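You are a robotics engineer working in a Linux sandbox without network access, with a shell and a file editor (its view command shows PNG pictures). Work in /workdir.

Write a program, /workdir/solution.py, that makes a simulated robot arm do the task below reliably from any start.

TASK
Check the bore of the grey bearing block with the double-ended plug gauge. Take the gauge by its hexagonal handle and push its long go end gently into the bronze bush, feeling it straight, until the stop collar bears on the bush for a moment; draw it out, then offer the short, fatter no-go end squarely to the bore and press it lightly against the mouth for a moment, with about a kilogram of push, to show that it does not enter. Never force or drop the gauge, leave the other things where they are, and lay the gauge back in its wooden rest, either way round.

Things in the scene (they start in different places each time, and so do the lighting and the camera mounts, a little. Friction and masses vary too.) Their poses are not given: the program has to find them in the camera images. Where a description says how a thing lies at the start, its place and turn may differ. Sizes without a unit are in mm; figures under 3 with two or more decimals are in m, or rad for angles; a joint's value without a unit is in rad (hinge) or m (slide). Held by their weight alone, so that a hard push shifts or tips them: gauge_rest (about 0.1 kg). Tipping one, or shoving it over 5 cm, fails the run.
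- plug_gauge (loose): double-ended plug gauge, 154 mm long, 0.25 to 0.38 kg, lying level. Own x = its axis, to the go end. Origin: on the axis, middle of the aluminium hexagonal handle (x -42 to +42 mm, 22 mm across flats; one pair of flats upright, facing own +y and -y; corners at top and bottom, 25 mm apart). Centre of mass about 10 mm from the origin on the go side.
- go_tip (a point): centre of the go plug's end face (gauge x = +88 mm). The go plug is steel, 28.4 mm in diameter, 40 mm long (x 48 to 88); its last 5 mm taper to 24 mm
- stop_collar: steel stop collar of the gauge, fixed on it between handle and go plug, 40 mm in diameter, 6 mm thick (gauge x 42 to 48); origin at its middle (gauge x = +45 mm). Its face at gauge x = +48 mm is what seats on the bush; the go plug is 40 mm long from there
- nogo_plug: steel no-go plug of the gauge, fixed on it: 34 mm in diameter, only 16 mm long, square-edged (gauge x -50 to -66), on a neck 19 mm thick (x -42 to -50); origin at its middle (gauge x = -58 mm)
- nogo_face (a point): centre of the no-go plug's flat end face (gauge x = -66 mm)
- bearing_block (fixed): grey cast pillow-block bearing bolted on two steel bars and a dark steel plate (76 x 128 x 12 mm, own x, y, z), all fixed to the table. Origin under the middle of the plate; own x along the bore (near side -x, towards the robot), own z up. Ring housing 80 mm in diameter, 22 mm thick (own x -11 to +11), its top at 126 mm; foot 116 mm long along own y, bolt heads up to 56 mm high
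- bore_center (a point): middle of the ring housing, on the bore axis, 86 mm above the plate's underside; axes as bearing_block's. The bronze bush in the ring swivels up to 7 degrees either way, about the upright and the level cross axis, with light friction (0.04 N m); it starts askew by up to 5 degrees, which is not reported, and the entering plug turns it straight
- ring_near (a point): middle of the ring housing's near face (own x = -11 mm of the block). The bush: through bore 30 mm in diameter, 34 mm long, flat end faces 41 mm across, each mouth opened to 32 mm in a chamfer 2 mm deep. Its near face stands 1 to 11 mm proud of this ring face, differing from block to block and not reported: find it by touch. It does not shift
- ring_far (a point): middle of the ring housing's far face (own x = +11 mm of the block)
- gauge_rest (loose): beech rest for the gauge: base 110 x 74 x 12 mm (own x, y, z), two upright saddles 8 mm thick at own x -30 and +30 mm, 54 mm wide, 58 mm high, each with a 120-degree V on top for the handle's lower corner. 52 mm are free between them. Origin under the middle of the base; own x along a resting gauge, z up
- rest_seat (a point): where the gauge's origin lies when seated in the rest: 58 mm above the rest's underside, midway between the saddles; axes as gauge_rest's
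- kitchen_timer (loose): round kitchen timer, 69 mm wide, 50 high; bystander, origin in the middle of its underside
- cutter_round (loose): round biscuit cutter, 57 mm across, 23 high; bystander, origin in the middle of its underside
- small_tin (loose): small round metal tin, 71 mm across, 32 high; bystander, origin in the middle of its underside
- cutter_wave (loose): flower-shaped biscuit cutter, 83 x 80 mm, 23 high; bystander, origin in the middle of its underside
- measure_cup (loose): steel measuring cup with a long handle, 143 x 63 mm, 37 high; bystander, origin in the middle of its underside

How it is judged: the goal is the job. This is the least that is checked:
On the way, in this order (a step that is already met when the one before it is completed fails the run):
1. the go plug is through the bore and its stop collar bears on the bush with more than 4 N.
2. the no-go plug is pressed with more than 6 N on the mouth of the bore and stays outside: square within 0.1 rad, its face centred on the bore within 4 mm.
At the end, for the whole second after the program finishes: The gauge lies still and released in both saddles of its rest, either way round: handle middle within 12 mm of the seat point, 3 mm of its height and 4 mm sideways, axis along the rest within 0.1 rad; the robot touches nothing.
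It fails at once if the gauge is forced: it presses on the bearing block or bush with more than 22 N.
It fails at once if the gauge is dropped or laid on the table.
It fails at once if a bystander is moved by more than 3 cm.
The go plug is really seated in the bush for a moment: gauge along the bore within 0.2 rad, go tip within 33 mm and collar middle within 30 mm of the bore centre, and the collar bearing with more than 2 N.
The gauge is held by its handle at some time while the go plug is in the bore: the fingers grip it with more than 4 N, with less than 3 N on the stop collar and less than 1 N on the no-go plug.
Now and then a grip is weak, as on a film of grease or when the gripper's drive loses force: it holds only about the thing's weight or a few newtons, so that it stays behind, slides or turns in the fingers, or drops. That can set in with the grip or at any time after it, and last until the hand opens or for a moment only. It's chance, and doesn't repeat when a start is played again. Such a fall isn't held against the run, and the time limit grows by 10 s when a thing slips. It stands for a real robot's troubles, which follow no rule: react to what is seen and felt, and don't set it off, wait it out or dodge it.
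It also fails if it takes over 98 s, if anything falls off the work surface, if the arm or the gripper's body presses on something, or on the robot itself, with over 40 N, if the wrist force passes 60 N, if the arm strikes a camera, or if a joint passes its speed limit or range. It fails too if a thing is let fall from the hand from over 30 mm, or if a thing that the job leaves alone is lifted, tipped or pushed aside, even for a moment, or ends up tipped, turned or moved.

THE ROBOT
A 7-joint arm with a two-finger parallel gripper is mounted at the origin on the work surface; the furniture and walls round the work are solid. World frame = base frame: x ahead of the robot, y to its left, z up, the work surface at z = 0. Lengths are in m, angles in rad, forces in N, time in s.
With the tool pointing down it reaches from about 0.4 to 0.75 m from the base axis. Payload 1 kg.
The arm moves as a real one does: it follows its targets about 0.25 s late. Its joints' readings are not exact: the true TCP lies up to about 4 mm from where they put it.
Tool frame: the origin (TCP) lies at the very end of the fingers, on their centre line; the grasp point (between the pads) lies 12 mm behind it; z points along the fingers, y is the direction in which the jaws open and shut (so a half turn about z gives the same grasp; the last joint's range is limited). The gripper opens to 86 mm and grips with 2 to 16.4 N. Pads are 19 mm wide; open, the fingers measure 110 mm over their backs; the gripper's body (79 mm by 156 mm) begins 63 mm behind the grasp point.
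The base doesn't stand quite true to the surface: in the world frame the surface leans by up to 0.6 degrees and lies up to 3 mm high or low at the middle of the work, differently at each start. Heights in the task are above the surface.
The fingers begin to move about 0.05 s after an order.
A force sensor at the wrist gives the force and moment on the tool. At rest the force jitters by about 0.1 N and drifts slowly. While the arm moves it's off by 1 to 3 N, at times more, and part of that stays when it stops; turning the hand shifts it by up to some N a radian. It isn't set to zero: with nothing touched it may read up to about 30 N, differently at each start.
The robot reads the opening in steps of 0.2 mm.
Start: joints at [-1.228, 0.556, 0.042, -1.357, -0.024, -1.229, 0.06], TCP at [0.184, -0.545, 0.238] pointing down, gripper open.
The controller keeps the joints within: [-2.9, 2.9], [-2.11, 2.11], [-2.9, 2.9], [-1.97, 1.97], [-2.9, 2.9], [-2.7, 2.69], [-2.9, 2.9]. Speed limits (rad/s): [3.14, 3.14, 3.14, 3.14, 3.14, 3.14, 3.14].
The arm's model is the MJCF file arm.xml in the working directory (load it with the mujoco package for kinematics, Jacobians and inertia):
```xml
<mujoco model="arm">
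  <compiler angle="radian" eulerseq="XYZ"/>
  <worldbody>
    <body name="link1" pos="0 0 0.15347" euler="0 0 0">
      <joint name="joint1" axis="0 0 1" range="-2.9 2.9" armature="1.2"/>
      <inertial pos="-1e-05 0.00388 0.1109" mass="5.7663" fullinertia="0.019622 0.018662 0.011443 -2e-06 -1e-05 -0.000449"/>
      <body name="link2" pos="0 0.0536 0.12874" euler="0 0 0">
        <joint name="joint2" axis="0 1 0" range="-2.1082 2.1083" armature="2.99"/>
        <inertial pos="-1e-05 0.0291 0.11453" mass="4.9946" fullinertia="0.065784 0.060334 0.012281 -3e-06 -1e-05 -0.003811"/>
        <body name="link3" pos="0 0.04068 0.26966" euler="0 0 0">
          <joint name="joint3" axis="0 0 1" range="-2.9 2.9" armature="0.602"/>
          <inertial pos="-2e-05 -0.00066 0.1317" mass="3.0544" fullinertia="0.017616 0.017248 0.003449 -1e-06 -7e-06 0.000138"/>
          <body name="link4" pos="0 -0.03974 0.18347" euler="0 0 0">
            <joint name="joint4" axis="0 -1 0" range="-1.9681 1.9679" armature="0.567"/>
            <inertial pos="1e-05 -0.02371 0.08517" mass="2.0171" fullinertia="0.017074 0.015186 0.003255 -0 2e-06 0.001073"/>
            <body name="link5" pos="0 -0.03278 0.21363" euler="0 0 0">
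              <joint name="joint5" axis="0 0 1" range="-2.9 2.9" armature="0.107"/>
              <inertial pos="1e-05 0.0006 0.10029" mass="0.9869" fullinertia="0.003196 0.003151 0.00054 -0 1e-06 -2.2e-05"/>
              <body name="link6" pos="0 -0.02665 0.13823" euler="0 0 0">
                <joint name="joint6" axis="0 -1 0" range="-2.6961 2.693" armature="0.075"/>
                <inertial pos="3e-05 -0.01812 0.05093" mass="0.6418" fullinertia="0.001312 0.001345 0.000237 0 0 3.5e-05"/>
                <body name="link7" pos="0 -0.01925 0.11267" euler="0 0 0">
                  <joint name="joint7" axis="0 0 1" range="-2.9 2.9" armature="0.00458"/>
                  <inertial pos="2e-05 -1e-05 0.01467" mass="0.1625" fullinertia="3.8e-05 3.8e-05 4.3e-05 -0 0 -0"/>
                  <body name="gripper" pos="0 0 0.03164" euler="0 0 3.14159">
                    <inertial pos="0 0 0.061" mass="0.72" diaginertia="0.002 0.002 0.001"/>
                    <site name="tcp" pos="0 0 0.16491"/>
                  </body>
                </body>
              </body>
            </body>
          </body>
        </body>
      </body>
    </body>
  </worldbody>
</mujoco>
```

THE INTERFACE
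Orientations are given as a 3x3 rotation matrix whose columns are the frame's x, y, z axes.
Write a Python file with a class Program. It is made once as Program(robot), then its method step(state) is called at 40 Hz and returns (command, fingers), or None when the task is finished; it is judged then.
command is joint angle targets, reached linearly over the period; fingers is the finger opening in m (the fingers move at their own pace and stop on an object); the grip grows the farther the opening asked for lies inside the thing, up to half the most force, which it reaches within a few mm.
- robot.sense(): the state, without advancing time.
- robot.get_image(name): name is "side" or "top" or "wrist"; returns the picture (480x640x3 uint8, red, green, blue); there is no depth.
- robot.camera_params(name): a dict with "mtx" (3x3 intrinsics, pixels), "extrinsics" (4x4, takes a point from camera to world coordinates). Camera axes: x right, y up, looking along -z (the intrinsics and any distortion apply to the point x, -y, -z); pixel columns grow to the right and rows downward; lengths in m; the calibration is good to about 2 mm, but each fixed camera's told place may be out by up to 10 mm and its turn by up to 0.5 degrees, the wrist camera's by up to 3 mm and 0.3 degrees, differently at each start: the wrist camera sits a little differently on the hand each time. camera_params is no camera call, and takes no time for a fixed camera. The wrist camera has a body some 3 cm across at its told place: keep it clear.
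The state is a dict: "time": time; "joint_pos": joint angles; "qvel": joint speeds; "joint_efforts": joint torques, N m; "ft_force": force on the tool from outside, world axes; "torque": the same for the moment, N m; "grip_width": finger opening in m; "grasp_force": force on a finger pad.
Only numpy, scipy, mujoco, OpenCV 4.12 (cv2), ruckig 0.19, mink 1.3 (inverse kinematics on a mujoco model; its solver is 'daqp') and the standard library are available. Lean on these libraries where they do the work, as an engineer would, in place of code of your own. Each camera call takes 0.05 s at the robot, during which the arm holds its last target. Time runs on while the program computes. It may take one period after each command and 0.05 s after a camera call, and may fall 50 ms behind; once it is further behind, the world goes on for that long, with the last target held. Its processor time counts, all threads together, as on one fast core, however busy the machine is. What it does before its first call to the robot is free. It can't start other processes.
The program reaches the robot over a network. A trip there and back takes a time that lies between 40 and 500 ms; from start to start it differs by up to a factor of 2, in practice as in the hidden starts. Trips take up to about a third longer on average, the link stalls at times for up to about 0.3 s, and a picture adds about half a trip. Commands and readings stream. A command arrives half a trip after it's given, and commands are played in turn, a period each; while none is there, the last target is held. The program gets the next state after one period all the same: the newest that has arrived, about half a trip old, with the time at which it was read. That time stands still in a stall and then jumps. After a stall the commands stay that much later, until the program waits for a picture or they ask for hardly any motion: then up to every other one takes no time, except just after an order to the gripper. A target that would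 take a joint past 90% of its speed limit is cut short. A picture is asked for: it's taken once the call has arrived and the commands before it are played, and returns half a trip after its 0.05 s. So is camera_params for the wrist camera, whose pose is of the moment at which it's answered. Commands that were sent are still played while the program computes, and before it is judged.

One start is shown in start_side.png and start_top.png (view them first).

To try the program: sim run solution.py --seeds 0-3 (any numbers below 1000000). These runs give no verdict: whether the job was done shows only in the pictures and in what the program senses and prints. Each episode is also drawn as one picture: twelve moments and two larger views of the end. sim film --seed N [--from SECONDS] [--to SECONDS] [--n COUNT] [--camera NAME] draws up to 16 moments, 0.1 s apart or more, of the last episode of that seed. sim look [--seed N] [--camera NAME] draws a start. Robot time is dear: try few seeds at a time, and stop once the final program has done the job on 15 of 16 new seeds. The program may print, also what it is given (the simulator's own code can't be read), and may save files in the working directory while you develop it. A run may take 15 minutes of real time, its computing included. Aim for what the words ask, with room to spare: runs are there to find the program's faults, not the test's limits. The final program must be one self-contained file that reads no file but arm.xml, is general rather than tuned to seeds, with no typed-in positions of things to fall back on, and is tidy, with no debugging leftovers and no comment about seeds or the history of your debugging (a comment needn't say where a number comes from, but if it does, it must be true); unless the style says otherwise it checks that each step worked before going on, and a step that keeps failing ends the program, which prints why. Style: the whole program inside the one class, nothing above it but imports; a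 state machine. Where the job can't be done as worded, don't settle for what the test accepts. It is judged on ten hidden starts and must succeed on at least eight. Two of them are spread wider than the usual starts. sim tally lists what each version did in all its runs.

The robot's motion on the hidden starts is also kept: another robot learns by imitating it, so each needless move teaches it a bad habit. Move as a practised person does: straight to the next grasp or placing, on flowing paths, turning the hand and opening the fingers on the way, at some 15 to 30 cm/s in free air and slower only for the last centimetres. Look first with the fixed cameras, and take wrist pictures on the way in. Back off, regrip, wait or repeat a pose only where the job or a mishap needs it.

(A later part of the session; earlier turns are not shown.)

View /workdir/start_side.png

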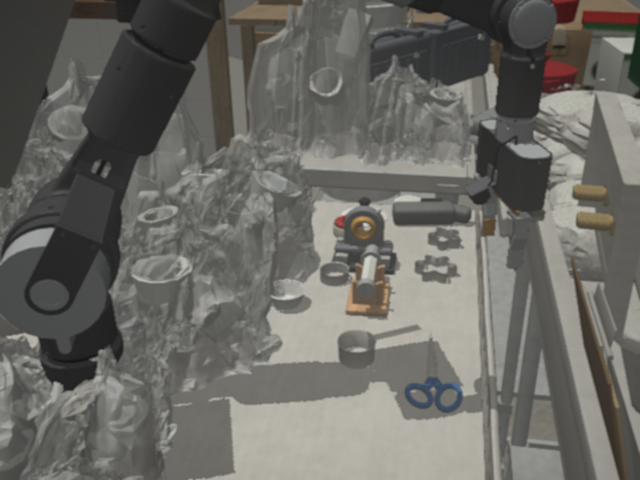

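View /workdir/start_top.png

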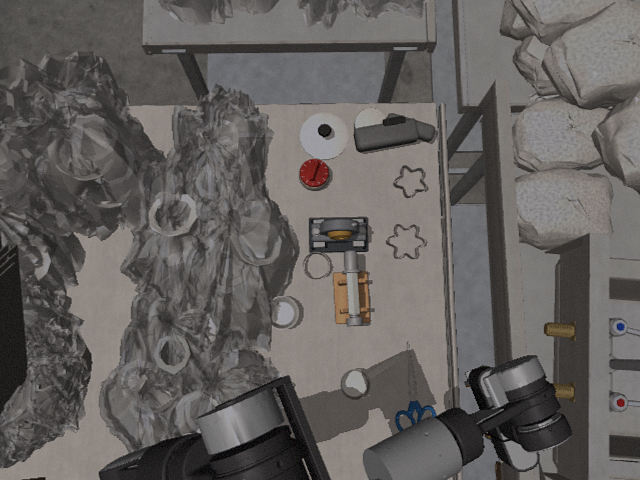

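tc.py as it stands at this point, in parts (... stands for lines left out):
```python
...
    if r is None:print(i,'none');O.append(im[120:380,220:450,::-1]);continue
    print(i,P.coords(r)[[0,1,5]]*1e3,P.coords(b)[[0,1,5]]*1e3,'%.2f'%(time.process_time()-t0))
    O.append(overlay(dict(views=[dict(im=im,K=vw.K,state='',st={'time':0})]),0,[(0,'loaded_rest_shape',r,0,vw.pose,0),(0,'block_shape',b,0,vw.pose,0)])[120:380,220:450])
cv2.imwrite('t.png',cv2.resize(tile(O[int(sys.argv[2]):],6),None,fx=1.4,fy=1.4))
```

```bash
cd /workdir; for s in $(seq 18 71); do sim look --seed $s --camera top >/dev/null; done; ls pics | grep -c look
cat > ed.py <<'E'
s=open('solution.py').read()
def between(a,b,new):
    global s
    i=s.index(a);j=s.index(b,i);s=s[:i]+new+s[j:]
def rep(a,b):
    global s
    assert s.count(a)==1,(a,s.count(a));s=s.replace(a,b)
def save():open('solution.py','w').write(s)
E
cat > e1.py <<'E'
from ed import *
between('    DT = 0.025','    def __init__','''    DT = 0.025
    GO_TIP, COLLAR, BALANCE, NOGO_FACE = 0.088, 0.048, 0.010, -0.066   # along the gauge
    FACE_NEAREST, FACE_FARTHEST = -0.022, -0.012                       # range of the bush's face along the bore
    SEAT_HEIGHT, BORE_HEIGHT = 0.058, 0.086
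    OPEN, SHUT = 0.048, 0.0
    FIRM_GRIP = 6.0
    GO_PUSH, NOGO_PUSH, LEAST_PUSH = 8.0, 9.5, 7.5
    WRIST_RANGE = 2.8
    TRIES = 4

''')
between('        self.reading = None','    # ------------------------------------------------------------------ motion','''        self.reading = None
        self.fresh = True           # false while the link stalls
        self.forces = deque(maxlen=8)
        self.goal = None            # x, y, z, roll, pitch, yaw of the hand, and the elbow's swing (joint 3)
        self.strokes = []           # moves still under way towards the goal
        self.fingers = self.OPEN
        self.lens = self.mount = None
        self.calibrated = False
        self.rest = self.block = self.gauge = None
        self.top_bias = None        # how far off the top camera placed the rest
        self.grip = None            # the gauge in the hand frame, while it is held
        self.face = None            # the bush's face along the bore, as seen
        self.mouth = None           # its pose, as felt with the collar
        self.go_done = self.nogo_done = False
        self.setbacks = Counter()
        self.given_up = False
        self.enter(self.survey)

    def step(self, state):
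        self.fresh = self.reading is None or state["time"] > self.reading["time"]
        self.reading = state
        if self.fresh:
            self.forces.append(state["ft_force"])
        if self.grip is not None and not self.holding():
            self.grip = None
            self.enter(self.retry("the gauge slipped out of the fingers", self.back_away))
        while self.state is not None:
            try:
                next(self.running)
                return self.joint_targets(), self.fingers
            except StopIteration as finished:
                self.enter(finished.value)
        return None

    def enter(self, state):
        self.state, self.running = state, state and state()

    def retry(self, why, state):
        """Go on with the given state. If the same thing keeps failing, end, but put a held gauge away first."""
        self.setbacks[why] += 1
        print(f"{self.reading['time']:.1f} s: {why}")
        if self.setbacks[why] >= self.TRIES:
            print(f"Giving up: {why}, {self.setbacks[why]} times.")
            if self.grip is None or self.setbacks[why] > self.TRIES:
                return None
            self.given_up = True
        return state

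    def next_job(self):
        """What to do with the gauge in hand."""
        if self.nogo_done or self.given_up:
            return self.lay_back
        if not self.grip_sound():
            return self.retry("the gauge is loose or has shifted in the fingers", self.lay_back)
        return self.offer_nogo if self.go_done else self.offer_go

    # ------------------------------------------------------------------ states

    def survey(self):
        """Find the rest and the block roughly with the top camera."""
        top = self.fixed_view("top")
        wrist = self.robot.camera_params("wrist")
        self.reading = self.robot.sense()
        self.lens, self.mount = wrist["mtx"], np.linalg.solve(self.hand(), self.optical(wrist))
        self.commanded.update(self.reading["joint_pos"])
        self.goal = np.r_[self.coords(self.hand()), self.reading["joint_pos"][2]]
        self.rest, self.block = self.locate_from_above(top)
        yield
        if self.block is None:
            return self.retry("the top camera does not show both the rest and the block", self.survey)
        return self.inspect_rest

    def inspect_rest(self):
        """Stand over the rest and see how the gauge lies in it: before a grasp, and as the last check."""
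        self.rest = self.nearer_way(self.rest)
        yield from self.move(self.level(self.rest) @ self.pose(z=0.12))
        yield from self.settle()
        view = self.wrist_view()
        if not self.calibrated:
            self.calibrate(view)
        if not self.measure_rest(view):
            return self.retry("the wrist camera does not show the rest", self.inspect_rest)
        if not self.measure_resting_gauge(view):
            return self.retry("the gauge is not in its rest", self.search)
        if not (self.nogo_done or self.given_up):
            return self.grasp
        if not self.gauge_seated():
            return self.retry("the gauge lies badly in its rest", self.grasp)
        print("The gauge is back in its rest." if self.nogo_done else "The gauge is put away; the check is unfinished.")
        return None

    def grasp(self):
        """Take the handle at the gauge's centre of mass."""
        target = self.upright(self.gauge @ self.pose(x=self.BALANCE))
        yield from self.move(target @ self.pose(z=0.028), overlap=0.3)
        yield from self.move(target, speed=0.08)
        yield from self.settle(0.0015)
        return self.close

    def close(self):
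        """Shut the fingers and feel that they hold the handle firmly."""
        self.fingers = self.SHUT
        yield from self.wait(1.0, self.holding)
        yield from self.wait(0.15)
        if not self.holding():
            return self.retry("the fingers missed the handle", self.back_away)
        if self.reading["grasp_force"] < self.FIRM_GRIP:
            yield from self.open_fingers()
            return self.retry("the fingers closed weakly", self.close)
        x, _, z, _, pitch, _ = self.coords(np.linalg.solve(self.hand(), self.upright(self.gauge)))
        self.grip = self.pose(x=x, z=z, pitch=pitch)
        return self.lift

    def lift(self):
        """Raise the gauge clear of the saddles."""
        yield from self.move(self.at_height(self.aim(), 0.105), overlap=0.25)
        return self.next_job()

    def offer_go(self):
        """Carry the gauge to the front of the block, and measure both in one picture."""
        unseen = "the wrist camera does not show the block"
        aside = (0.0, -0.04, 0.04)[self.setbacks[unseen] % 3]
        yield from self.carry(self.block @ self.pose(x=self.FACE_NEAREST - 0.012 - self.GO_TIP, y=aside, z=0.033))
        yield from self.settle()
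        view = self.wrist_view()
        self.measure_grip(view)
        if not self.measure_block(view):
            return self.retry(unseen, self.decide)
        return self.insert_go if self.grip_sound() else self.next_job()

    def insert_go(self):
        """Feel the go plug into the bush until the collar bears on it."""
        yield from self.move(self.hand_for(self.block @ self.pose(x=self.face - 0.006 - self.GO_TIP)), speed=0.12)
        yield from self.settle()
        borne = yield from self.press(self.COLLAR, self.face, self.GO_PUSH)
        collar = self.hand() @ self.grip @ [self.COLLAR, 0, 0, 1]
        depth = np.linalg.solve(self.block, collar)[0]
        if depth < self.FACE_NEAREST - 0.003:
            return self.retry("the go plug did not go through the bore", self.withdraw)
        if borne < self.LEAST_PUSH - 1.0:
            return self.retry("the collar did not bear on the bush", self.withdraw)
        self.mouth, self.go_done = np.c_[self.block[:, :3], collar], True
        print(f"The go end enters: its collar bore on the bush with {borne:.1f} N.")
        return self.withdraw

    def withdraw(self):
        """Draw the go plug straight out, and see that the gauge came along before it is swung away."""
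        while (gap := self.face - self.depth(self.aim(), self.GO_TIP)) < 0.009:
            yield from self.move(self.backed_off(0.013 - gap), speed=0.06)
            yield from self.settle(0.006)
            self.measure_grip(self.wrist_view())
        return self.next_job()

    def offer_nogo(self):
        """Turn the gauge end for end in front of the bore."""
        yield from self.carry(self.mouth @ self.pose(x=self.NOGO_FACE - 0.011, yaw=np.pi))
        yield from self.settle()
        return self.next_job() if self.measure_grip(self.wrist_view()) or not self.grip_sound() else self.press_nogo

    def press_nogo(self):
        """Press the no-go plug on the mouth of the bore."""
        borne = yield from self.press(self.NOGO_FACE, np.linalg.solve(self.block, self.mouth)[0, 3], self.NOGO_PUSH)
        face = np.linalg.solve(self.mouth, self.hand() @ self.grip @ self.pose(x=self.NOGO_FACE))
        yield from self.move(self.backed_off(0.025), speed=0.12, overlap=0.15)
        if borne < self.LEAST_PUSH:
            return self.retry("the no-go plug did not bear on the bush", self.decide)
        if abs(face[0, 3]) > 0.008 or np.linalg.norm(face[1:3, 3]) > 0.003 or np.linalg.norm(face[1:3, 0]) > 0.06:
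            return self.retry("the no-go plug did not stop squarely at the mouth", self.decide)
        self.nogo_done = True
        print(f"The no-go end stays out under {borne:.1f} N.")
        return self.lay_back

    def decide(self):
        """Take up the job again after a failed step."""
        yield
        return self.next_job()

    def lay_back(self):
        """Lower the gauge into the saddles until they take its weight."""
        held_at = -self.grip[0, 3]
        shift = np.clip(np.clip(held_at, -0.012, 0.012) - held_at, -0.005, 0.007)   # keeps the fingers off the saddles
        seat = self.nearer_way(self.rest) @ self.pose(x=shift, z=self.SEAT_HEIGHT)
        margin = 0.003 if self.grip_sound() else 0.014
        yield from self.carry(self.pose(z=0.037 + margin) @ seat, overlap=0.2)
        yield from self.move(self.hand_for(self.pose(z=margin) @ seat), speed=0.1)
        yield from self.settle()
        if not (yield from self.touch_down(self.hand_for(seat)[2, 3])):
            return self.retry("the rest did not take the gauge's weight", self.find_rest)
        return self.release

    def release(self):
        self.gauge, self.grip = self.hand() @ self.grip, None
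        yield from self.open_fingers()
        return self.inspect_rest

    def find_rest(self):
        """With the gauge still in hand, look again at the rest and the grip."""
        yield from self.move(self.at_height(self.aim(), 0.12))
        yield from self.settle()
        view = self.wrist_view()
        self.measure_grip(view)
        self.measure_rest(view)
        return self.lay_back

    def back_away(self):
        """The hand is empty when it should not be: stop, open, and rise to look for the gauge."""
        self.gauge = self.hand()
        yield from self.brake()
        yield from self.open_fingers()
        yield from self.move(self.at_height(self.aim(), 0.15), overlap=0.2)
        return self.inspect_rest

    def search(self):
        """Look for a fallen gauge round the place where it was lost, farther each time."""
        unseen = "the gauge is nowhere to be seen"
        spot = self.level(self.rest if self.gauge is None else self.gauge)
        yield from self.move(self.at_height(spot, 0.19 + 0.03 * self.setbacks[unseen]))
        yield from self.settle()
        if not self.find_fallen_gauge(self.wrist_view(), spot, min(0.06 * (1 + self.setbacks[unseen]), 0.18)):
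            return self.retry(unseen, self.search)
        yield from self.move(self.at_height(self.level(self.gauge), 0.15))
        yield from self.settle()
        view = self.wrist_view()
        rough, _ = self.sweep(view, self.rolled_gauge_shape, [self.gauge], self.grid(0.008, 0.008, 0.008, 0.001))
        self.gauge = self.fit(view, self.rolled_gauge_shape, rough, [5, 5, 5, 1, 100, 50]).pose
        return self.grasp

    # ------------------------------------------------------------------ touch

    def holding(self):
        return 0.017 < self.reading["grip_width"] < 0.027

    def grip_sound(self):
        x, _, z, _, pitch, _ = self.coords(self.grip)
        return (self.reading["grasp_force"] > self.FIRM_GRIP and abs(x + self.BALANCE) < 0.0025
                and abs(z) < 0.004 and abs(pitch) < 0.08)

    def open_fingers(self):
        self.fingers = self.OPEN
        yield from self.wait(1.5, lambda: self.reading["grip_width"] > self.OPEN - 0.012)

    def force(self, samples=3):
        return np.mean(list(self.forces)[-samples:], axis=0)

    def depth(self, hand, station):
        """How far along the bore a point on the gauge's axis is, for a given hand pose."""
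        return np.linalg.solve(self.block, hand @ self.grip @ [station, 0, 0, 1])[0]

    def press(self, station, expected, push):
        """Advance along the bore, giving way sideways, and bear on the bush for a moment; returns the force borne.

        The point of the gauge at `station` should meet the bush at about the depth `expected`.
        """
        axes, loads, dwell, limit = self.block[:3, :3], deque([0.0], maxlen=14), 0.0, expected + 0.0035
        for tick in range(round(12 / self.DT)):
            if tick < 10:   # the lagging arm has not set off yet, so the sensor still reads its zero
                zero = self.force(8)
            felt = axes.T @ (self.force() - zero)
            load, sideways = -felt[0], felt[1:] - np.clip(felt[1:], -0.7, 0.7)
            if self.fresh:
                loads.append(load)
                dwell += self.DT * (load > push - 1.0)
                pace = np.clip(4 * (expected - 0.001 - self.depth(self.aim(), station)), 0.006, 0.022)
                pace = min(pace, np.interp(load, [1.5, 3.5, push - 1, push, push + 1, push + 6],
                                           [0.022, 0.005, 0.002, 0.0, 0.0, -0.008]))
                give = 0.0004 * sideways * (station == self.COLLAR)   # only the go plug is guided by the bore
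                self.goal[:3] += axes @ np.r_[pace, np.clip(give, -0.002, 0.002)] * self.DT
            if dwell > 0.55:
                break
            if self.depth(self.hand(), station) > limit:   # is the bush deeper than it looked, or the gauge sliding?
                self.goal[:3] -= axes[:, 0] * 0.001
                if self.measure_grip(self.wrist_view()) or limit > self.FACE_FARTHEST + 0.007:
                    return np.median(loads)
                limit += 0.0035
            yield
        self.measure_grip(self.wrist_view())
        return np.median(loads)

    def touch_down(self, height):
        """Sink until something carries the gauge, which should be when the hand is at the given height."""
        for tick in range(round(8 / self.DT)):
            if tick < 8:
                zero = self.force(8)
            if (self.force() - zero)[2] > 2.0:
                self.goal[2] = self.hand()[2, 3] - 0.0005
                return True
            if self.hand()[2, 3] < height - 0.005:
                break
            if self.fresh:
                self.goal[2] -= (0.008 if self.goal[2] > height + 0.002 else 0.003) * self.DT
            yield
        return False

''')
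rep('''    def hand(self):''','''    def level(self, T):
        return self.pose(*(self.coords(T) * [1, 1, 1, 0, 0, 1]))

    def at_height(self, T, height):
        """The pose moved to a height above the surface."""
        return self.pose(z=self.rest[2, 3] + height - T[2, 3]) @ T

    def backed_off(self, distance):
        return self.pose(*(-distance * self.block[:3, 0])) @ self.aim()

    def hand(self):''')
rep('''    def goal_for(''','''    def nearer_way(self, T):
        """The pose or its half turn, whichever the wrist reaches with less turning."""
        now = self.wrist_angle(self.aim())
        return min((T, T @ self.pose(yaw=np.pi)), key=lambda way: abs(self.wrist_angle(way) - now))

    def goal_for(''')
rep('''    def wait(self''','''    def carry(self, gauge, overlap=0.0):
        """Take the gauge to a pose: straight if that clears the block, else round its front, else over it."""
        start, end = self.aim(), self.hand_for(gauge)

        def drawn_back(T):
            return self.pose(*(min(-0.125 - np.linalg.solve(self.block, T)[0, 3], 0) * self.block[:3, 0])) @ T

        routes = [[], [drawn_back(start)], [drawn_back(end)], [drawn_back(start), drawn_back(end)]]
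        over = [self.at_height(start, 0.17), self.at_height(end, 0.17)]
        for via in next((route for route in routes if self.clears_block([start, *route, end])), over):
            yield from self.move(via, overlap=0.3)
        yield from self.move(end, overlap=overlap)

    def clears_block(self, route):
        """Whether the gauge keeps off the ring and the bush on a route, or gets no nearer than at its ends."""
        stops = [self.goal_for(T)[:6] for T in route]
        axis = self.grip @ np.linspace([self.NOGO_FACE + 0.015, 0, 0, 1], [self.GO_TIP - 0.015, 0, 0, 1], 8).T
        gaps = []
        for a, b in zip(stops, stops[1:]):
            for hand in np.linspace(a, b, 16):
                x, y = abs(np.linalg.solve(self.block, self.pose(*hand)) @ axis)[:2]
                gaps.append(np.hypot(np.maximum(x - 0.022, 0), np.maximum(y - 0.04, 0)).min() - 0.02)
        return min(gaps) > min(0.012, gaps[0] - 0.003, gaps[-1] - 0.003)

    def brake(self):
        """Bring the strokes under way smoothly to a halt, short of their goals."""
        for share in np.linspace(0, 1, 9)[1:]:
            for stroke in self.strokes:
                stroke.time -= share * self.DT
            yield
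        self.goal, self.strokes = self.under_way(), []

    def wait(self''')
between('    def joint_targets','        self.tool_task.set_target','''    def under_way(self):
        """The goal, less what the strokes have still to cover."""
        return self.goal - sum(s.change * s.profile.at_time(s.time)[0][0] for s in self.strokes)

    def joint_targets(self):
        for stroke in self.strokes:
            stroke.time += self.DT
        self.strokes = [s for s in self.strokes if s.time < s.profile.duration]
        now = self.under_way()
''')
rep("yield from self.wait(1.5, arrived)","yield from self.wait(2.0, arrived)")
between('    def calibrate(','    def locate_from_above','''    def calibrate(self, view):
        """Correct the wrist camera's place on the hand from where it sees the finger pads."""
        half = 500 * self.reading["grip_width"]
        pads = self.shape([self.box((-8.75, 8.75), (s * half, s * (half + 2.75)), (-10.5, 15)) for s in (-1, 1)],
                          spacing=0.001)
        bare = SimpleNamespace(**{**vars(view), "blockers": []})
        rough, _ = self.sweep(bare, pads, [view.hand], self.grid(0.004, 0.004, 0.003, 0.0007))
        found = self.fit(bare, pads, rough, [2, 2, 2, 1, 1, 1], windows=(3, 2, 2))
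        if found.support > 0.45:
            self.mount = self.pose(*-np.linalg.solve(view.hand, found.pose)[:3, 3]) @ self.mount
            view.pose, self.calibrated = view.hand @ self.mount, True

    @staticmethod
    def tints(view, rgb):
        """How amber (wood, bronze) and how dark colours are, against the picture's prevailing grey."""
        r, g, b = cv2.split(np.log((rgb + 8) / (np.median(view.rgb[::8, ::8], axis=(0, 1)) + 8)))
        amber = (np.minimum(r - b, 2 * (g - b)) > 0.35) & (r - g < 1.6 * (g - b))
        return np.float32(amber), np.clip((0.15 - np.maximum(r, b)) / 0.6, 0, 1)

''')
between('            light = np.log(cv2.warp','        (wood, dark)','''            return self.tints(view, cv2.warpPerspective(view.rgb, warp, size, flags=cv2.WARP_INVERSE_MAP | cv2.INTER_LINEAR))

''')
between('        def best(score','    # ------------------------------------------------------------------ matching','''        def rest_score(patch):
            return cv2.filter2D(wood, -1, 2 * (patch(0.055, 0.037) - patch(0.055, 0.012)) - patch(0.065, 0.047))

        def block_score(patch):
            bush = cv2.filter2D(bronze, -1, 2 * patch(0.012, 0.026, -0.015) - patch(0.02, 0.05, -0.025))
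            return cv2.filter2D(dark, -1, 2.5 * patch(0.038, 0.064) - 1.5 * patch(0.048, 0.074)) * np.clip(bush / 20, 0.3, 1)

        def locate(score, shape, height, turn, shifts):
            """Try the best few places by colour until the shape's edges fit at one."""
            yaws, maps = np.radians(np.arange(-50, 51, 10)), []
            for yaw in yaws:
                x, y = columns * np.cos(yaw) + rows * np.sin(yaw), rows * np.cos(yaw) - columns * np.sin(yaw)
                maps.append(score(lambda a, b, at=0: np.float32((abs(x - at) < a) & (abs(y) < b))))
            merit, fits = np.max(maps, axis=0), []
            while len(fits) < 4 and not any(f.support > 0.65 for f in fits):
                column, row = cv2.minMaxLoc(merit)[3]
                cv2.circle(merit, (column, row), round(0.04 / cell), 0, -1)
                yaw = yaws[np.argmax([m[row, column] for m in maps])]
                guess = self.pose(*(corner + cell * np.array([column, row])), height, yaw=yaw)
                rough, agreement = self.sweep(view, shape, self.turns(guess, turn, 0.05), shifts)
                fits.append(self.fit(view, shape, rough, [3, 3, 0.1, 0.1, 0.1, 30], windows=(2, 2)))
                fits[-1].support = agreement * 2
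            best = max(fits, key=lambda f: f.support)
            self.dbg=[round(float(f.support),2) for f in fits]
            print(self.dbg) if self.robot is None else 0
            return best.pose if best.support > 0.3 else None

        rest = locate(rest_score, self.loaded_rest_shape, 0.0, 0.15, self.grid(0.008, 0.008, 0, 0.002))
        if rest is None:
            return None, None
        cv2.circle(bronze, tuple(int(c) for c in (rest[:2, 3] - corner) / cell), round(0.07 / cell), 0, -1)
        return rest, locate(block_score, self.block_shape, self.BORE_HEIGHT, 0.5, self.grid(0.014, 0.03, 0, 0.002))

    def measure_rest(self, view):
        seat = self.pose(z=self.SEAT_HEIGHT)

        def gauge_over(rest):
            return [(self.gauge_shape, rest @ seat if self.grip is None else view.hand @ self.grip)]

        rough, _ = self.sweep(view, self.rest_shape, self.turns(self.rest, 0.12), self.grid(0.03, 0.03, 0, 0.0015),
                              gauge_over(self.rest))
        found = self.fit(view, self.rest_shape, rough, [5, 5, 5, 6, 6, 50], gauge_over(rough))
        if found.support < 0.4:
            return False
        if self.top_bias is None:
            self.top_bias = found.pose[:3, 3] - self.rest[:3, 3]
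            self.block[:3, 3] += self.top_bias
        self.rest = found.pose
        return True

    def measure_resting_gauge(self, view):
        """Find the gauge in the saddles, either way round."""
        seats = (self.rest @ self.pose(z=self.SEAT_HEIGHT, yaw=yaw) for yaw in (0, np.pi))
        rough, _ = max((self.sweep(view, self.gauge_shape, [seat], self.grid(0.025, 0, 0, 0.001)) for seat in seats),
                       key=lambda match: match[1])
        found = self.fit(view, self.gauge_shape, rough, [3, 1, 1, 1, 6, 20])
        if found.support > 0.5:
            self.gauge = found.pose
        return found.support > 0.5

    def gauge_seated(self):
        lie = np.linalg.solve(self.rest @ self.pose(z=self.SEAT_HEIGHT), self.gauge)
        return (abs(lie[:3, 3]) < [0.010, 0.003, 0.003]).all() and np.linalg.norm(lie[1:3, 0]) < 0.06

    def measure_block(self, view):
        """Fit the block, and see roughly how far the bronze reaches out of it."""
        held = [(self.gauge_shape, view.hand @ self.grip)]
        rough, _ = self.sweep(view, self.block_shape, self.turns(self.block, 0.12), self.grid(0.012, 0.012, 0, 0.001), held)
        found = self.fit(view, self.block_shape, rough, [5, 5, 2, 5, 5, 50], held)
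        if found.support < 0.3:
            return False
        self.block = self.upright(found.pose)
        depths = np.linspace(self.FACE_NEAREST, self.FACE_FARTHEST, 21)
        rim = np.array([(x, y, -0.0115) for x in depths for y in (-0.017, 0.017)])
        bronze, _ = self.tints(view, self.sample(view.rgb, self.project(view, self.block, rim, rim)[0][None]))
        share = bronze.mean() if bronze.reshape(-1, 2).any(0).all() else bronze.reshape(-1, 2).mean(0).max()
        self.face = self.FACE_FARTHEST + share * (self.FACE_NEAREST - self.FACE_FARTHEST)
        return True

    def measure_grip(self, view):
        """See whether the gauge has slid or turned in the fingers; if so, take over its new place."""
        shape, spread, block = self.gauge_shape, [3, 0.3, 1.5, 1, 30, 3], [(self.block_shape, self.block)]
        before = view.hand @ self.grip
        slid, agreement = self.sweep(view, shape, [before], self.grid(0.05, 0, 0, 0.0007), block)
        found = self.fit(view, shape, slid, spread, block)
        if found.support < 0.6:
            rough, _ = max((self.sweep(view, shape, [view.hand @ self.pose(pitch=pitch + d) @ self.pose(x=self.grip[0, 3])
                                                     for d in (-0.08, 0, 0.08)], self.grid(0.016, 0, 0.008, 0.0015), block)
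                            for pitch in np.linspace(-0.96, 0.96, 9)), key=lambda match: match[1])
            turned = self.fit(view, shape, rough, spread, block)
            found = turned if turned.support > found.support + 0.1 else found
        x, _, z, _, pitch, _ = self.coords(np.linalg.solve(before, found.pose))
        moved = found.support > 0.5 and (abs(x) > 0.002 or abs(z) > 0.003 or abs(pitch) > 0.04)
        if moved:
            self.grip = self.pose(*(self.coords(np.linalg.solve(view.hand, found.pose)) * [1, 0, 1, 0, 1, 0]))
        return moved

    def find_fallen_gauge(self, view, spot, reach):
        """Try the gauge at every turn round a spot: on the table, propped up at either end, or across the rest."""
        shape, matches = self.rolled_gauge_shape, []
        lies = (0.0185, -0.03), (0.042, -0.4), (0.048, 0.4), (0.066, 0.0)
        for offset in self.grid(reach, reach, 0, 0.06):
            x, y = spot[:2, 3] + offset[:2]
            near_a_prop = min(np.hypot(*(T[:2, 3] - (x, y))) for T in (self.rest, self.block)) < 0.1
            for (height, pitch), yaw in itertools.product(lies if near_a_prop else lies[:1], np.arange(0, 6.28, 0.45)):
                poses = [self.pose(x, y, self.rest[2, 3] + height, 0, pitch, yaw + d) for d in np.linspace(-0.18, 0.18, 5)]
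                shifts = np.float32(self.grid(0.036, 0.036, 0, 0.003) @ self.pose(pitch=pitch)[:3, :3])
                matches.append(self.sweep(view, shape, poses, shifts, samples=70))
        fits = [self.fit(view, shape, rough, [5, 5, 10, 1, 200, 100], windows=(6, 6, 4, 3, 2, 2))
                for rough, _ in sorted(matches, key=lambda match: -match[1])[:12]]
        found = max(fits, key=lambda f: self.sweep(view, shape, [f.pose], self.grid(0, 0, 0, 1))[1])
        if found.support > 0.55:
            self.gauge = found.pose
        return found.support > 0.55

''')
rep('''        self.gauge_shape = self.shape(gauge, [turned([(-50, 9.5), (-42, 9.5)], 12)])
''','''        neck = [turned([(-50, 9.5), (-42, 9.5)], 12)]
        self.gauge_shape = self.shape(gauge, neck)
        self.rolled_gauge_shape = self.shape([turned([(-42, 12), (42, 12)]), *gauge[1:]], neck)
''')
between('    def sweep(','    def fit(','''    def sweep(self, view, shape, poses, shifts, blockers=(), samples=200):
        """Of all the poses under all the shifts, the one whose edges run most like the picture's, and its score."""
        best, best_score = poses[len(poses) // 2], -1.0
        points, tangents = self.outline(view, shape, best, blockers)
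        if len(points) < 40:
            return best, best_score
        thin = slice(None, None, len(points) // samples + 1)
        for T in poses:
            pixels, n, J = (np.float32(a) for a in self.project(view, T, points[thin], tangents[thin]))
            moved = shifts @ J[:, :, :3].reshape(-1, 3).T + pixels.ravel()
            wanted = np.c_[n[:, 0] ** 2 - n[:, 1] ** 2, 2 * n[:, 0] * n[:, 1]].ravel() / len(n)
            scores = self.sample(view.grain, moved.reshape(len(shifts), -1, 2)).reshape(moved.shape) @ wanted
            if scores.max() > best_score:
                best, best_score = T @ self.pose(*shifts[scores.argmax()]), scores.max()
        return best, best_score

''')
save()
E
python e1.py; export OMP_NUM_THREADS=1 OPENBLAS_NUM_THREADS=1; sed -i 's/,6),None,fx=1.4,fy=1.4/,9),None,fx=1,fy=1/' tc.py; python tc.py 92 18 | paste - - -
cat > tk.py <<'E'
from an import *
for x,y in ((.33,-.18),(.36,-.3),(.45,-.25),(.58,-.2),(.6,-.4),(.64,-.42)):
  for w in (2.79,3.0,3.13,-3.13):
    P.commanded.update(np.array([-.5,.6,0,-1.5,0,-1,0.]));az=np.arctan2(y,x);P.goal=P.goal_for(P.pose(x,y,.086,yaw=az));P.strokes=[]
    for _ in range(60):P.joint_targets()
    T=P.pose(x,y,.086 if x>.4 else .058,yaw=az-w)
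    for _ in P.move(T):q=P.joint_targets()
    print(x,y,w,q.round(2).tolist(),P.coords(np.linalg.solve(T@P.tool_in_hand,fk(q)))*1e3)
E
python tk.py
```

View /workdir/t.png

```text
91
[0.72]	[1.07]	1 [ 414.7 -370.2   -7.2] [ 572.2 -271.   294. ] 0.11
[0.79]	[1.12]	3 [ 534.1 -309.8  -39.3] [ 656.2 -224.   295. ] 0.10
[0.74]	[1.08]	5 [ 404.2 -323.9 -240.7] [ 636.6 -236.1 -223.8] 0.10
[0.77]	[1.12]	7 [ 454.3 -245.3  -30.7] [ 616.3 -304.8  214. ] 0.10
[0.75]	[1.11]	9 [ 472.  -273.8 -167.9] [ 622.3 -208.7 -226.7] 0.10
[0.71]	[0.79]	11 [ 491.7 -276.6  224.7] [ 626.9 -187.6  136.1] 0.10
[0.8]	[1.0]	14 [ 460.1 -245.5 -122.4] [ 588.7 -284.8 -100.7] 0.10
[0.63, 0.18, 0.23, 0.23]	[0.82]	16 [ 443.7 -201.6  203. ] [ 622.7 -180.6 -136.7] 0.12
[0.72]	[0.79]	18 [ 439.9 -257.5  -50.6] [ 598.5 -208.   188.5] 0.10
[0.74]	[1.12]	20 [ 462.3 -311.3  242.6] [ 622.4 -371.6  -80.3] 0.11
[0.66]	[1.07]	22 [ 466.3 -336.3    3.6] [ 595.5 -310.7  226.8] 0.10
[0.82]	[0.6, 0.21, 0.59, 0.49]	24 [ 404.  -267.6  236.7] [ 583.4 -188.7 -296.1] 0.16
[0.78]	[1.11]	26 [ 520.2 -264.  -256.6] [ 658.3 -208.7 -225.8] 0.11
[0.73]	[1.12]	28 [ 496.4 -305.1  160.2] [ 651.  -330.9  263.6] 0.11
[0.61, 0.31, 0.28, 0.2]	[1.1]	30 [ 378.4 -299.7  158.5] [ 594.3 -316.5  243.6] 0.13
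[0.64, 0.25, 0.35, 0.31]	[1.1]	32 [ 456.4 -285.3  223.2] [ 586.7 -338.1 -108.9] 0.13
[0.72]	[0.72]	34 [ 435.  -390.2  217.8] [ 512.5 -237.7 -101.3] 0.10
[0.75]	[1.09]	36 [ 468.3 -337.8   79. ] [ 629.3 -272.6  -55.9] 0.11
[0.8]	[0.78]	38 [ 363.7 -344.5  -90.8] [ 538.3 -240.5  107.8] 0.11
[0.72]	[1.07]	39 [ 428.2 -301.    40.4] [ 593.6 -284.9 -238.7] 0.11
[0.64, 0.28, 0.2, 0.27]	[0.93]	40 [ 404.8 -259.9  306.3] [ 567.9 -242.5   31.4] 0.13
[0.64, 0.31, 0.25, 0.34]	[0.66]	41 [ 337.9 -293.5   16.8] [ 513.6 -204.1 -313.8] 0.13
[0.7]	[1.16]	42 [ 406.2 -246.9 -113.3] [ 589.7 -323.3  204.7] 0.11
[0.72]	[1.09]	43 [ 388.2 -258.3  273.5] [ 617.8 -306.5  105.3] 0.11
[0.67]	[1.05]	44 [ 409.3 -382.6 -254. ] [ 544.9 -276.2    3.4] 0.11
[0.7]	[1.07]	45 [ 483.3 -271.   238.9] [ 623.4 -341.2  242.9] 0.11
[0.81]	[1.11]	46 [ 436.7 -323.8 -194.9] [ 645.1 -264.1  134. ] 0.11
[0.66]	[1.04]	47 [ 468.5 -202.  -202.2] [ 655.  -212.9 -121.9] 0.11
[0.69]	[0.54, 0.34, 0.67]	48 [ 510.6 -290.2 -162.6] [ 788.7 -370.   104. ] 0.14
[0.61, 0.22, 0.23, 0.16]	[1.11]	49 [ 380.5 -369.2  -75.4] [ 534.2 -287.  -138.3] 0.13
[0.75]	[0.54, 0.65]	50 [ 387.5 -327.3 -138.9] [ 795.2 -406.5  121.1] 0.12
[0.64, 0.24, 0.35, 0.21]	[1.09]	51 [ 435.2 -331.4 -190.1] [ 622.1 -349.1    1.3] 0.13
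[0.63, 0.3, 0.22, 0.15]	[1.11]	52 [ 505.  -322.5  -96.2] [ 649.9 -212.1 -111. ] 0.13
[0.85]	[1.13]	53 [ 465.9 -297.3   30.2] [ 615.2 -283.6 -135.6] 0.11
[0.68]	[1.07]	54 [ 462.6 -250.  -200.6] [ 650.4 -229.9  236.9] 0.11
[0.41, 0.22, 0.23, 0.26]	[1.09]	55 [ 369.9 -287.   241.9] [ 616.6 -310.7  259.7] 0.13
[0.7]	[0.98]	56 [ 451.9 -247.   226.8] [ 585.1 -261.4  -58.1] 0.11
[0.64, 0.24, 0.33, 0.27]	[1.0]	57 [ 430.8 -274.9 -279.4] [ 627.9 -230.7  100. ] 0.13
[0.86]	[1.11]	58 [ 455.5 -416.2   -4.4] [ 635.9 -249.1   85.2] 0.11
[0.73]	[1.1]	59 [ 428.6 -290.8 -148.3] [ 585.2 -270.   -98.1] 0.11
[0.72]	[0.65]	60 [ 424.2 -337.5 -126. ] [ 556.5 -236.4   35.6] 0.11
[0.68]	[0.6, 0.68]	61 [ 375.6 -262.1   55. ] [ 765.7 -395.5  116.9] 0.13
[0.77]	[1.07]	62 [ 440.6 -304.9  140. ] [ 609.3 -259.8   92.7] 0.11
[0.75]	[1.13]	63 [ 469.5 -302.1   72.3] [ 643.  -262.8  -32.9] 0.11
[0.7]	[1.17]	64 [ 413.3 -295.6 -167.3] [ 589.4 -305.3  264.6] 0.11
[0.84]	[1.11]	65 [ 385.5 -273.4 -159.8] [ 592.5 -273.4 -215. ] 0.11
[0.64, 0.28, 0.24, 0.24]	[1.1]	66 [ 387.1 -342.   176.5] [ 635.2 -370.9   92.1] 0.13
[0.73]	[1.15]	67 [ 511.9 -357.3 -131.9] [ 660.7 -297.   295.7] 0.10
[0.7]	[0.9]	68 [ 393.8 -361.2  -87.4] [ 606.3 -226.7  298.3] 0.11
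[0.8]	[1.1]	69 [ 448.6 -283.4  268.7] [ 640.6 -269.8   46.4] 0.11
[0.78]	[1.13]	70 [ 376.3 -303.6   20.7] [ 575.9 -295.7  265.3] 0.11
[0.66]	[1.16]	71 [ 423.1 -249.8  173.4] [ 629.5 -339.8    2.4] 0.10
[0.75]	[1.13]	72 [ 372.2 -291.2   93.2] [ 520.3 -363.8 -131.1] 0.11
[0.61, 0.29, 0.23, 0.26]	[1.16]	73 [ 366.7 -340.4 -271.1] [ 535.  -334.1   47.9] 0.12
[0.73]	[1.07]	74 [ 391.  -336.9 -229.1] [ 531.5 -270.1   45.1] 0.10
[0.58, 0.23, 0.23, 0.27]	[1.1]	75 [ 423.8 -245.9   13.7] [ 603.9 -277.5  168.7] 0.12
[0.64, 0.29, 0.17, 0.25]	[0.83]	76 [ 406.6 -287.1   16.3] [ 568.5 -219.2   57.5] 0.12
[0.81]	[1.16]	77 [ 368.  -345.2  136.3] [ 590.4 -345.   -89.4] 0.10
[0.73]	[0.71]	78 [ 456.8 -264.8 -224.4] [ 614.4 -168.5 -190.9] 0.11
[0.78]	[1.11]	79 [ 370.3 -274.   289.1] [ 580.4 -275.7 -283.8] 0.11
[0.79]	[1.09]	80 [ 433.9 -258.7  217. ] [ 589.3 -373.3 -291.7] 0.11
[0.68]	[1.18]	81 [ 423.4 -368.9  -87.3] [ 605.2 -276.6  297. ] 0.11
[0.69]	[1.08]	82 [ 421.6 -262.9  247.5] [ 559.3 -275.4  276.3] 0.11
[0.69]	[0.6, 0.28, 0.62, 0.53]	83 [ 410.4 -396.  -133.3] [ 766.5 -399.3  162.1] 0.15
[0.72]	[1.11]	84 [ 379.8 -385.7   71.8] [ 599.9 -341.  -115.2] 0.10
[0.7]	[0.85]	85 [ 409.3 -275.1 -265.6] [ 543.8 -236.3 -157.9] 0.11
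[0.67]	[1.1]	86 [ 392.5 -359.5  248.3] [ 538.3 -264.   169.6] 0.11
[0.72]	[1.1]	87 [ 394.5 -326.5  -99.1] [ 558.9 -350.6 -126. ] 0.09
[0.8]	[1.07]	88 [ 430.6 -273.6  -66.1] [ 580.8 -235.7 -174.2] 0.09
[0.76]	[1.17]	89 [ 481.2 -248.6  214.8] [ 607.6 -310.     1.8] 0.10
[0.78]	[0.57, 0.67]	90 [ 441.8 -218.3 -324.2] [ 781.6 -377.6  105.9] 0.12
[0.7]	[1.04]	91 [ 447.7 -322.9 -196.4] [ 651.9 -240.1   66.2] 0.10
0.33 -0.18 2.79 [0.03, 0.83, -0.72, -1.94, 0.84, -0.72, 2.07] [-3.5 -1.3 -0.3 -5.3 10.5 -0. ]
0.33 -0.18 3.0 [0.04, 0.85, -0.76, -1.94, 0.88, -0.73, 2.24] [-2.4 -0.3 -0.2 -1.9  7.5 -0. ]
0.33 -0.18 3.13 [0.05, 0.86, -0.78, -1.94, 0.91, -0.74, 2.35] [-1.6 -0.  -0.1 -0.5  5.  -0. ]
0.33 -0.18 -3.13 [-0.34, 0.63, -0.02, -1.94, -0.08, -0.72, -2.87] [-41.7  14.6  -6.2  94.7 123.3  65. ]
0.36 -0.3 2.79 [-0.64, 0.64, -0.0, -1.91, 0.0, -0.6, 2.84] [-0. -0.  0. -0. -0. -0.]
0.36 -0.3 3.0 [-0.44, 0.73, -0.3, -1.8, 0.33, -0.66, 2.76] [-0. -0.  0. -0. -0. -0.]
0.36 -0.3 3.13 [-0.33, 0.81, -0.5, -1.75, 0.55, -0.72, 2.71] [-0. -0.  0. -0. -0. -0.]
0.36 -0.3 -3.13 [-0.78, 0.61, 0.2, -1.94, -0.21, -0.63, -2.87] [-6.   1.4 -0.6  9.6 19.2  7. ]
0.45 -0.25 2.79 [-0.46, 0.65, -0.0, -1.74, 0.0, -0.75, 2.84] [-0. -0. -0. -0. -0. -0.]
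0.45 -0.25 3.0 [-0.27, 0.74, -0.3, -1.65, 0.28, -0.79, 2.81] [-0. -0.  0. -0. -0. -0.]
0.45 -0.25 3.13 [-0.17, 0.82, -0.5, -1.59, 0.48, -0.85, 2.79] [-0. -0.  0. -0. -0. -0.]
0.45 -0.25 -3.13 [-0.81, 0.59, 0.5, -1.9, -0.4, -0.75, -2.72] [ 0.  0.  0.  0. -0.  0.]
0.58 -0.2 2.79 [-0.29, 0.82, -0.0, -1.39, 0.0, -0.93, 2.83] [-0. -0. -0. -0.  0. -0.]
0.58 -0.2 3.0 [-0.14, 0.9, -0.3, -1.3, 0.28, -0.98, 2.84] [-0. -0.  0. -0.  0. -0.]
0.58 -0.2 3.13 [-0.06, 0.98, -0.5, -1.24, 0.48, -1.03, 2.85] [-0. -0.  0. -0.  0. -0.]
0.58 -0.2 -3.13 [-0.6, 0.75, 0.5, -1.55, -0.41, -0.94, -2.77] [ 0.  0.  0.  0. -0.  0.]
0.6 -0.4 2.79 [-0.55, 1.05, -0.0, -0.89, 0.0, -1.2, 2.82] [-0. -0. -0. -0.  0. -0.]
0.6 -0.4 3.0 [-0.44, 1.15, -0.39, -0.78, 0.37, -1.26, 2.87] [ 0.1 -0.1  0.  -0.7 -0.5 -1. ]
0.6 -0.4 3.13 [-0.37, 1.27, -0.75, -0.7, 0.74, -1.34, 2.87] [ 0.7 -0.5  0.2 -2.3 -2.5 -3.8]
0.6 -0.4 -3.13 [-0.78, 0.97, 0.5, -1.06, -0.43, -1.2, -2.86] [ 0.  0.  0.  0. -0.  0.]
0.64 -0.42 2.79 [-0.55, 1.19, -0.0, -0.58, 0.0, -1.37, 2.82] [-0. -0. -0. -0.  0. -0.]
0.64 -0.42 3.0 [-0.46, 1.33, -0.59, -0.45, 0.58, -1.43, 2.87] [ 1.4 -0.5  0.2 -2.4 -4.9 -6.1]
0.64 -0.42 3.13 [-0.43, 1.43, -1.09, -0.44, 1.09, -1.48, 2.87] [  4.8  -1.8   0.7  -6.5 -16.8 -15.5]
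0.64 -0.42 -3.13 [-0.77, 1.09, 0.62, -0.81, -0.55, -1.36, -2.87] [ 0.3  0.2  0.1  0.9 -1.   1.4]
```

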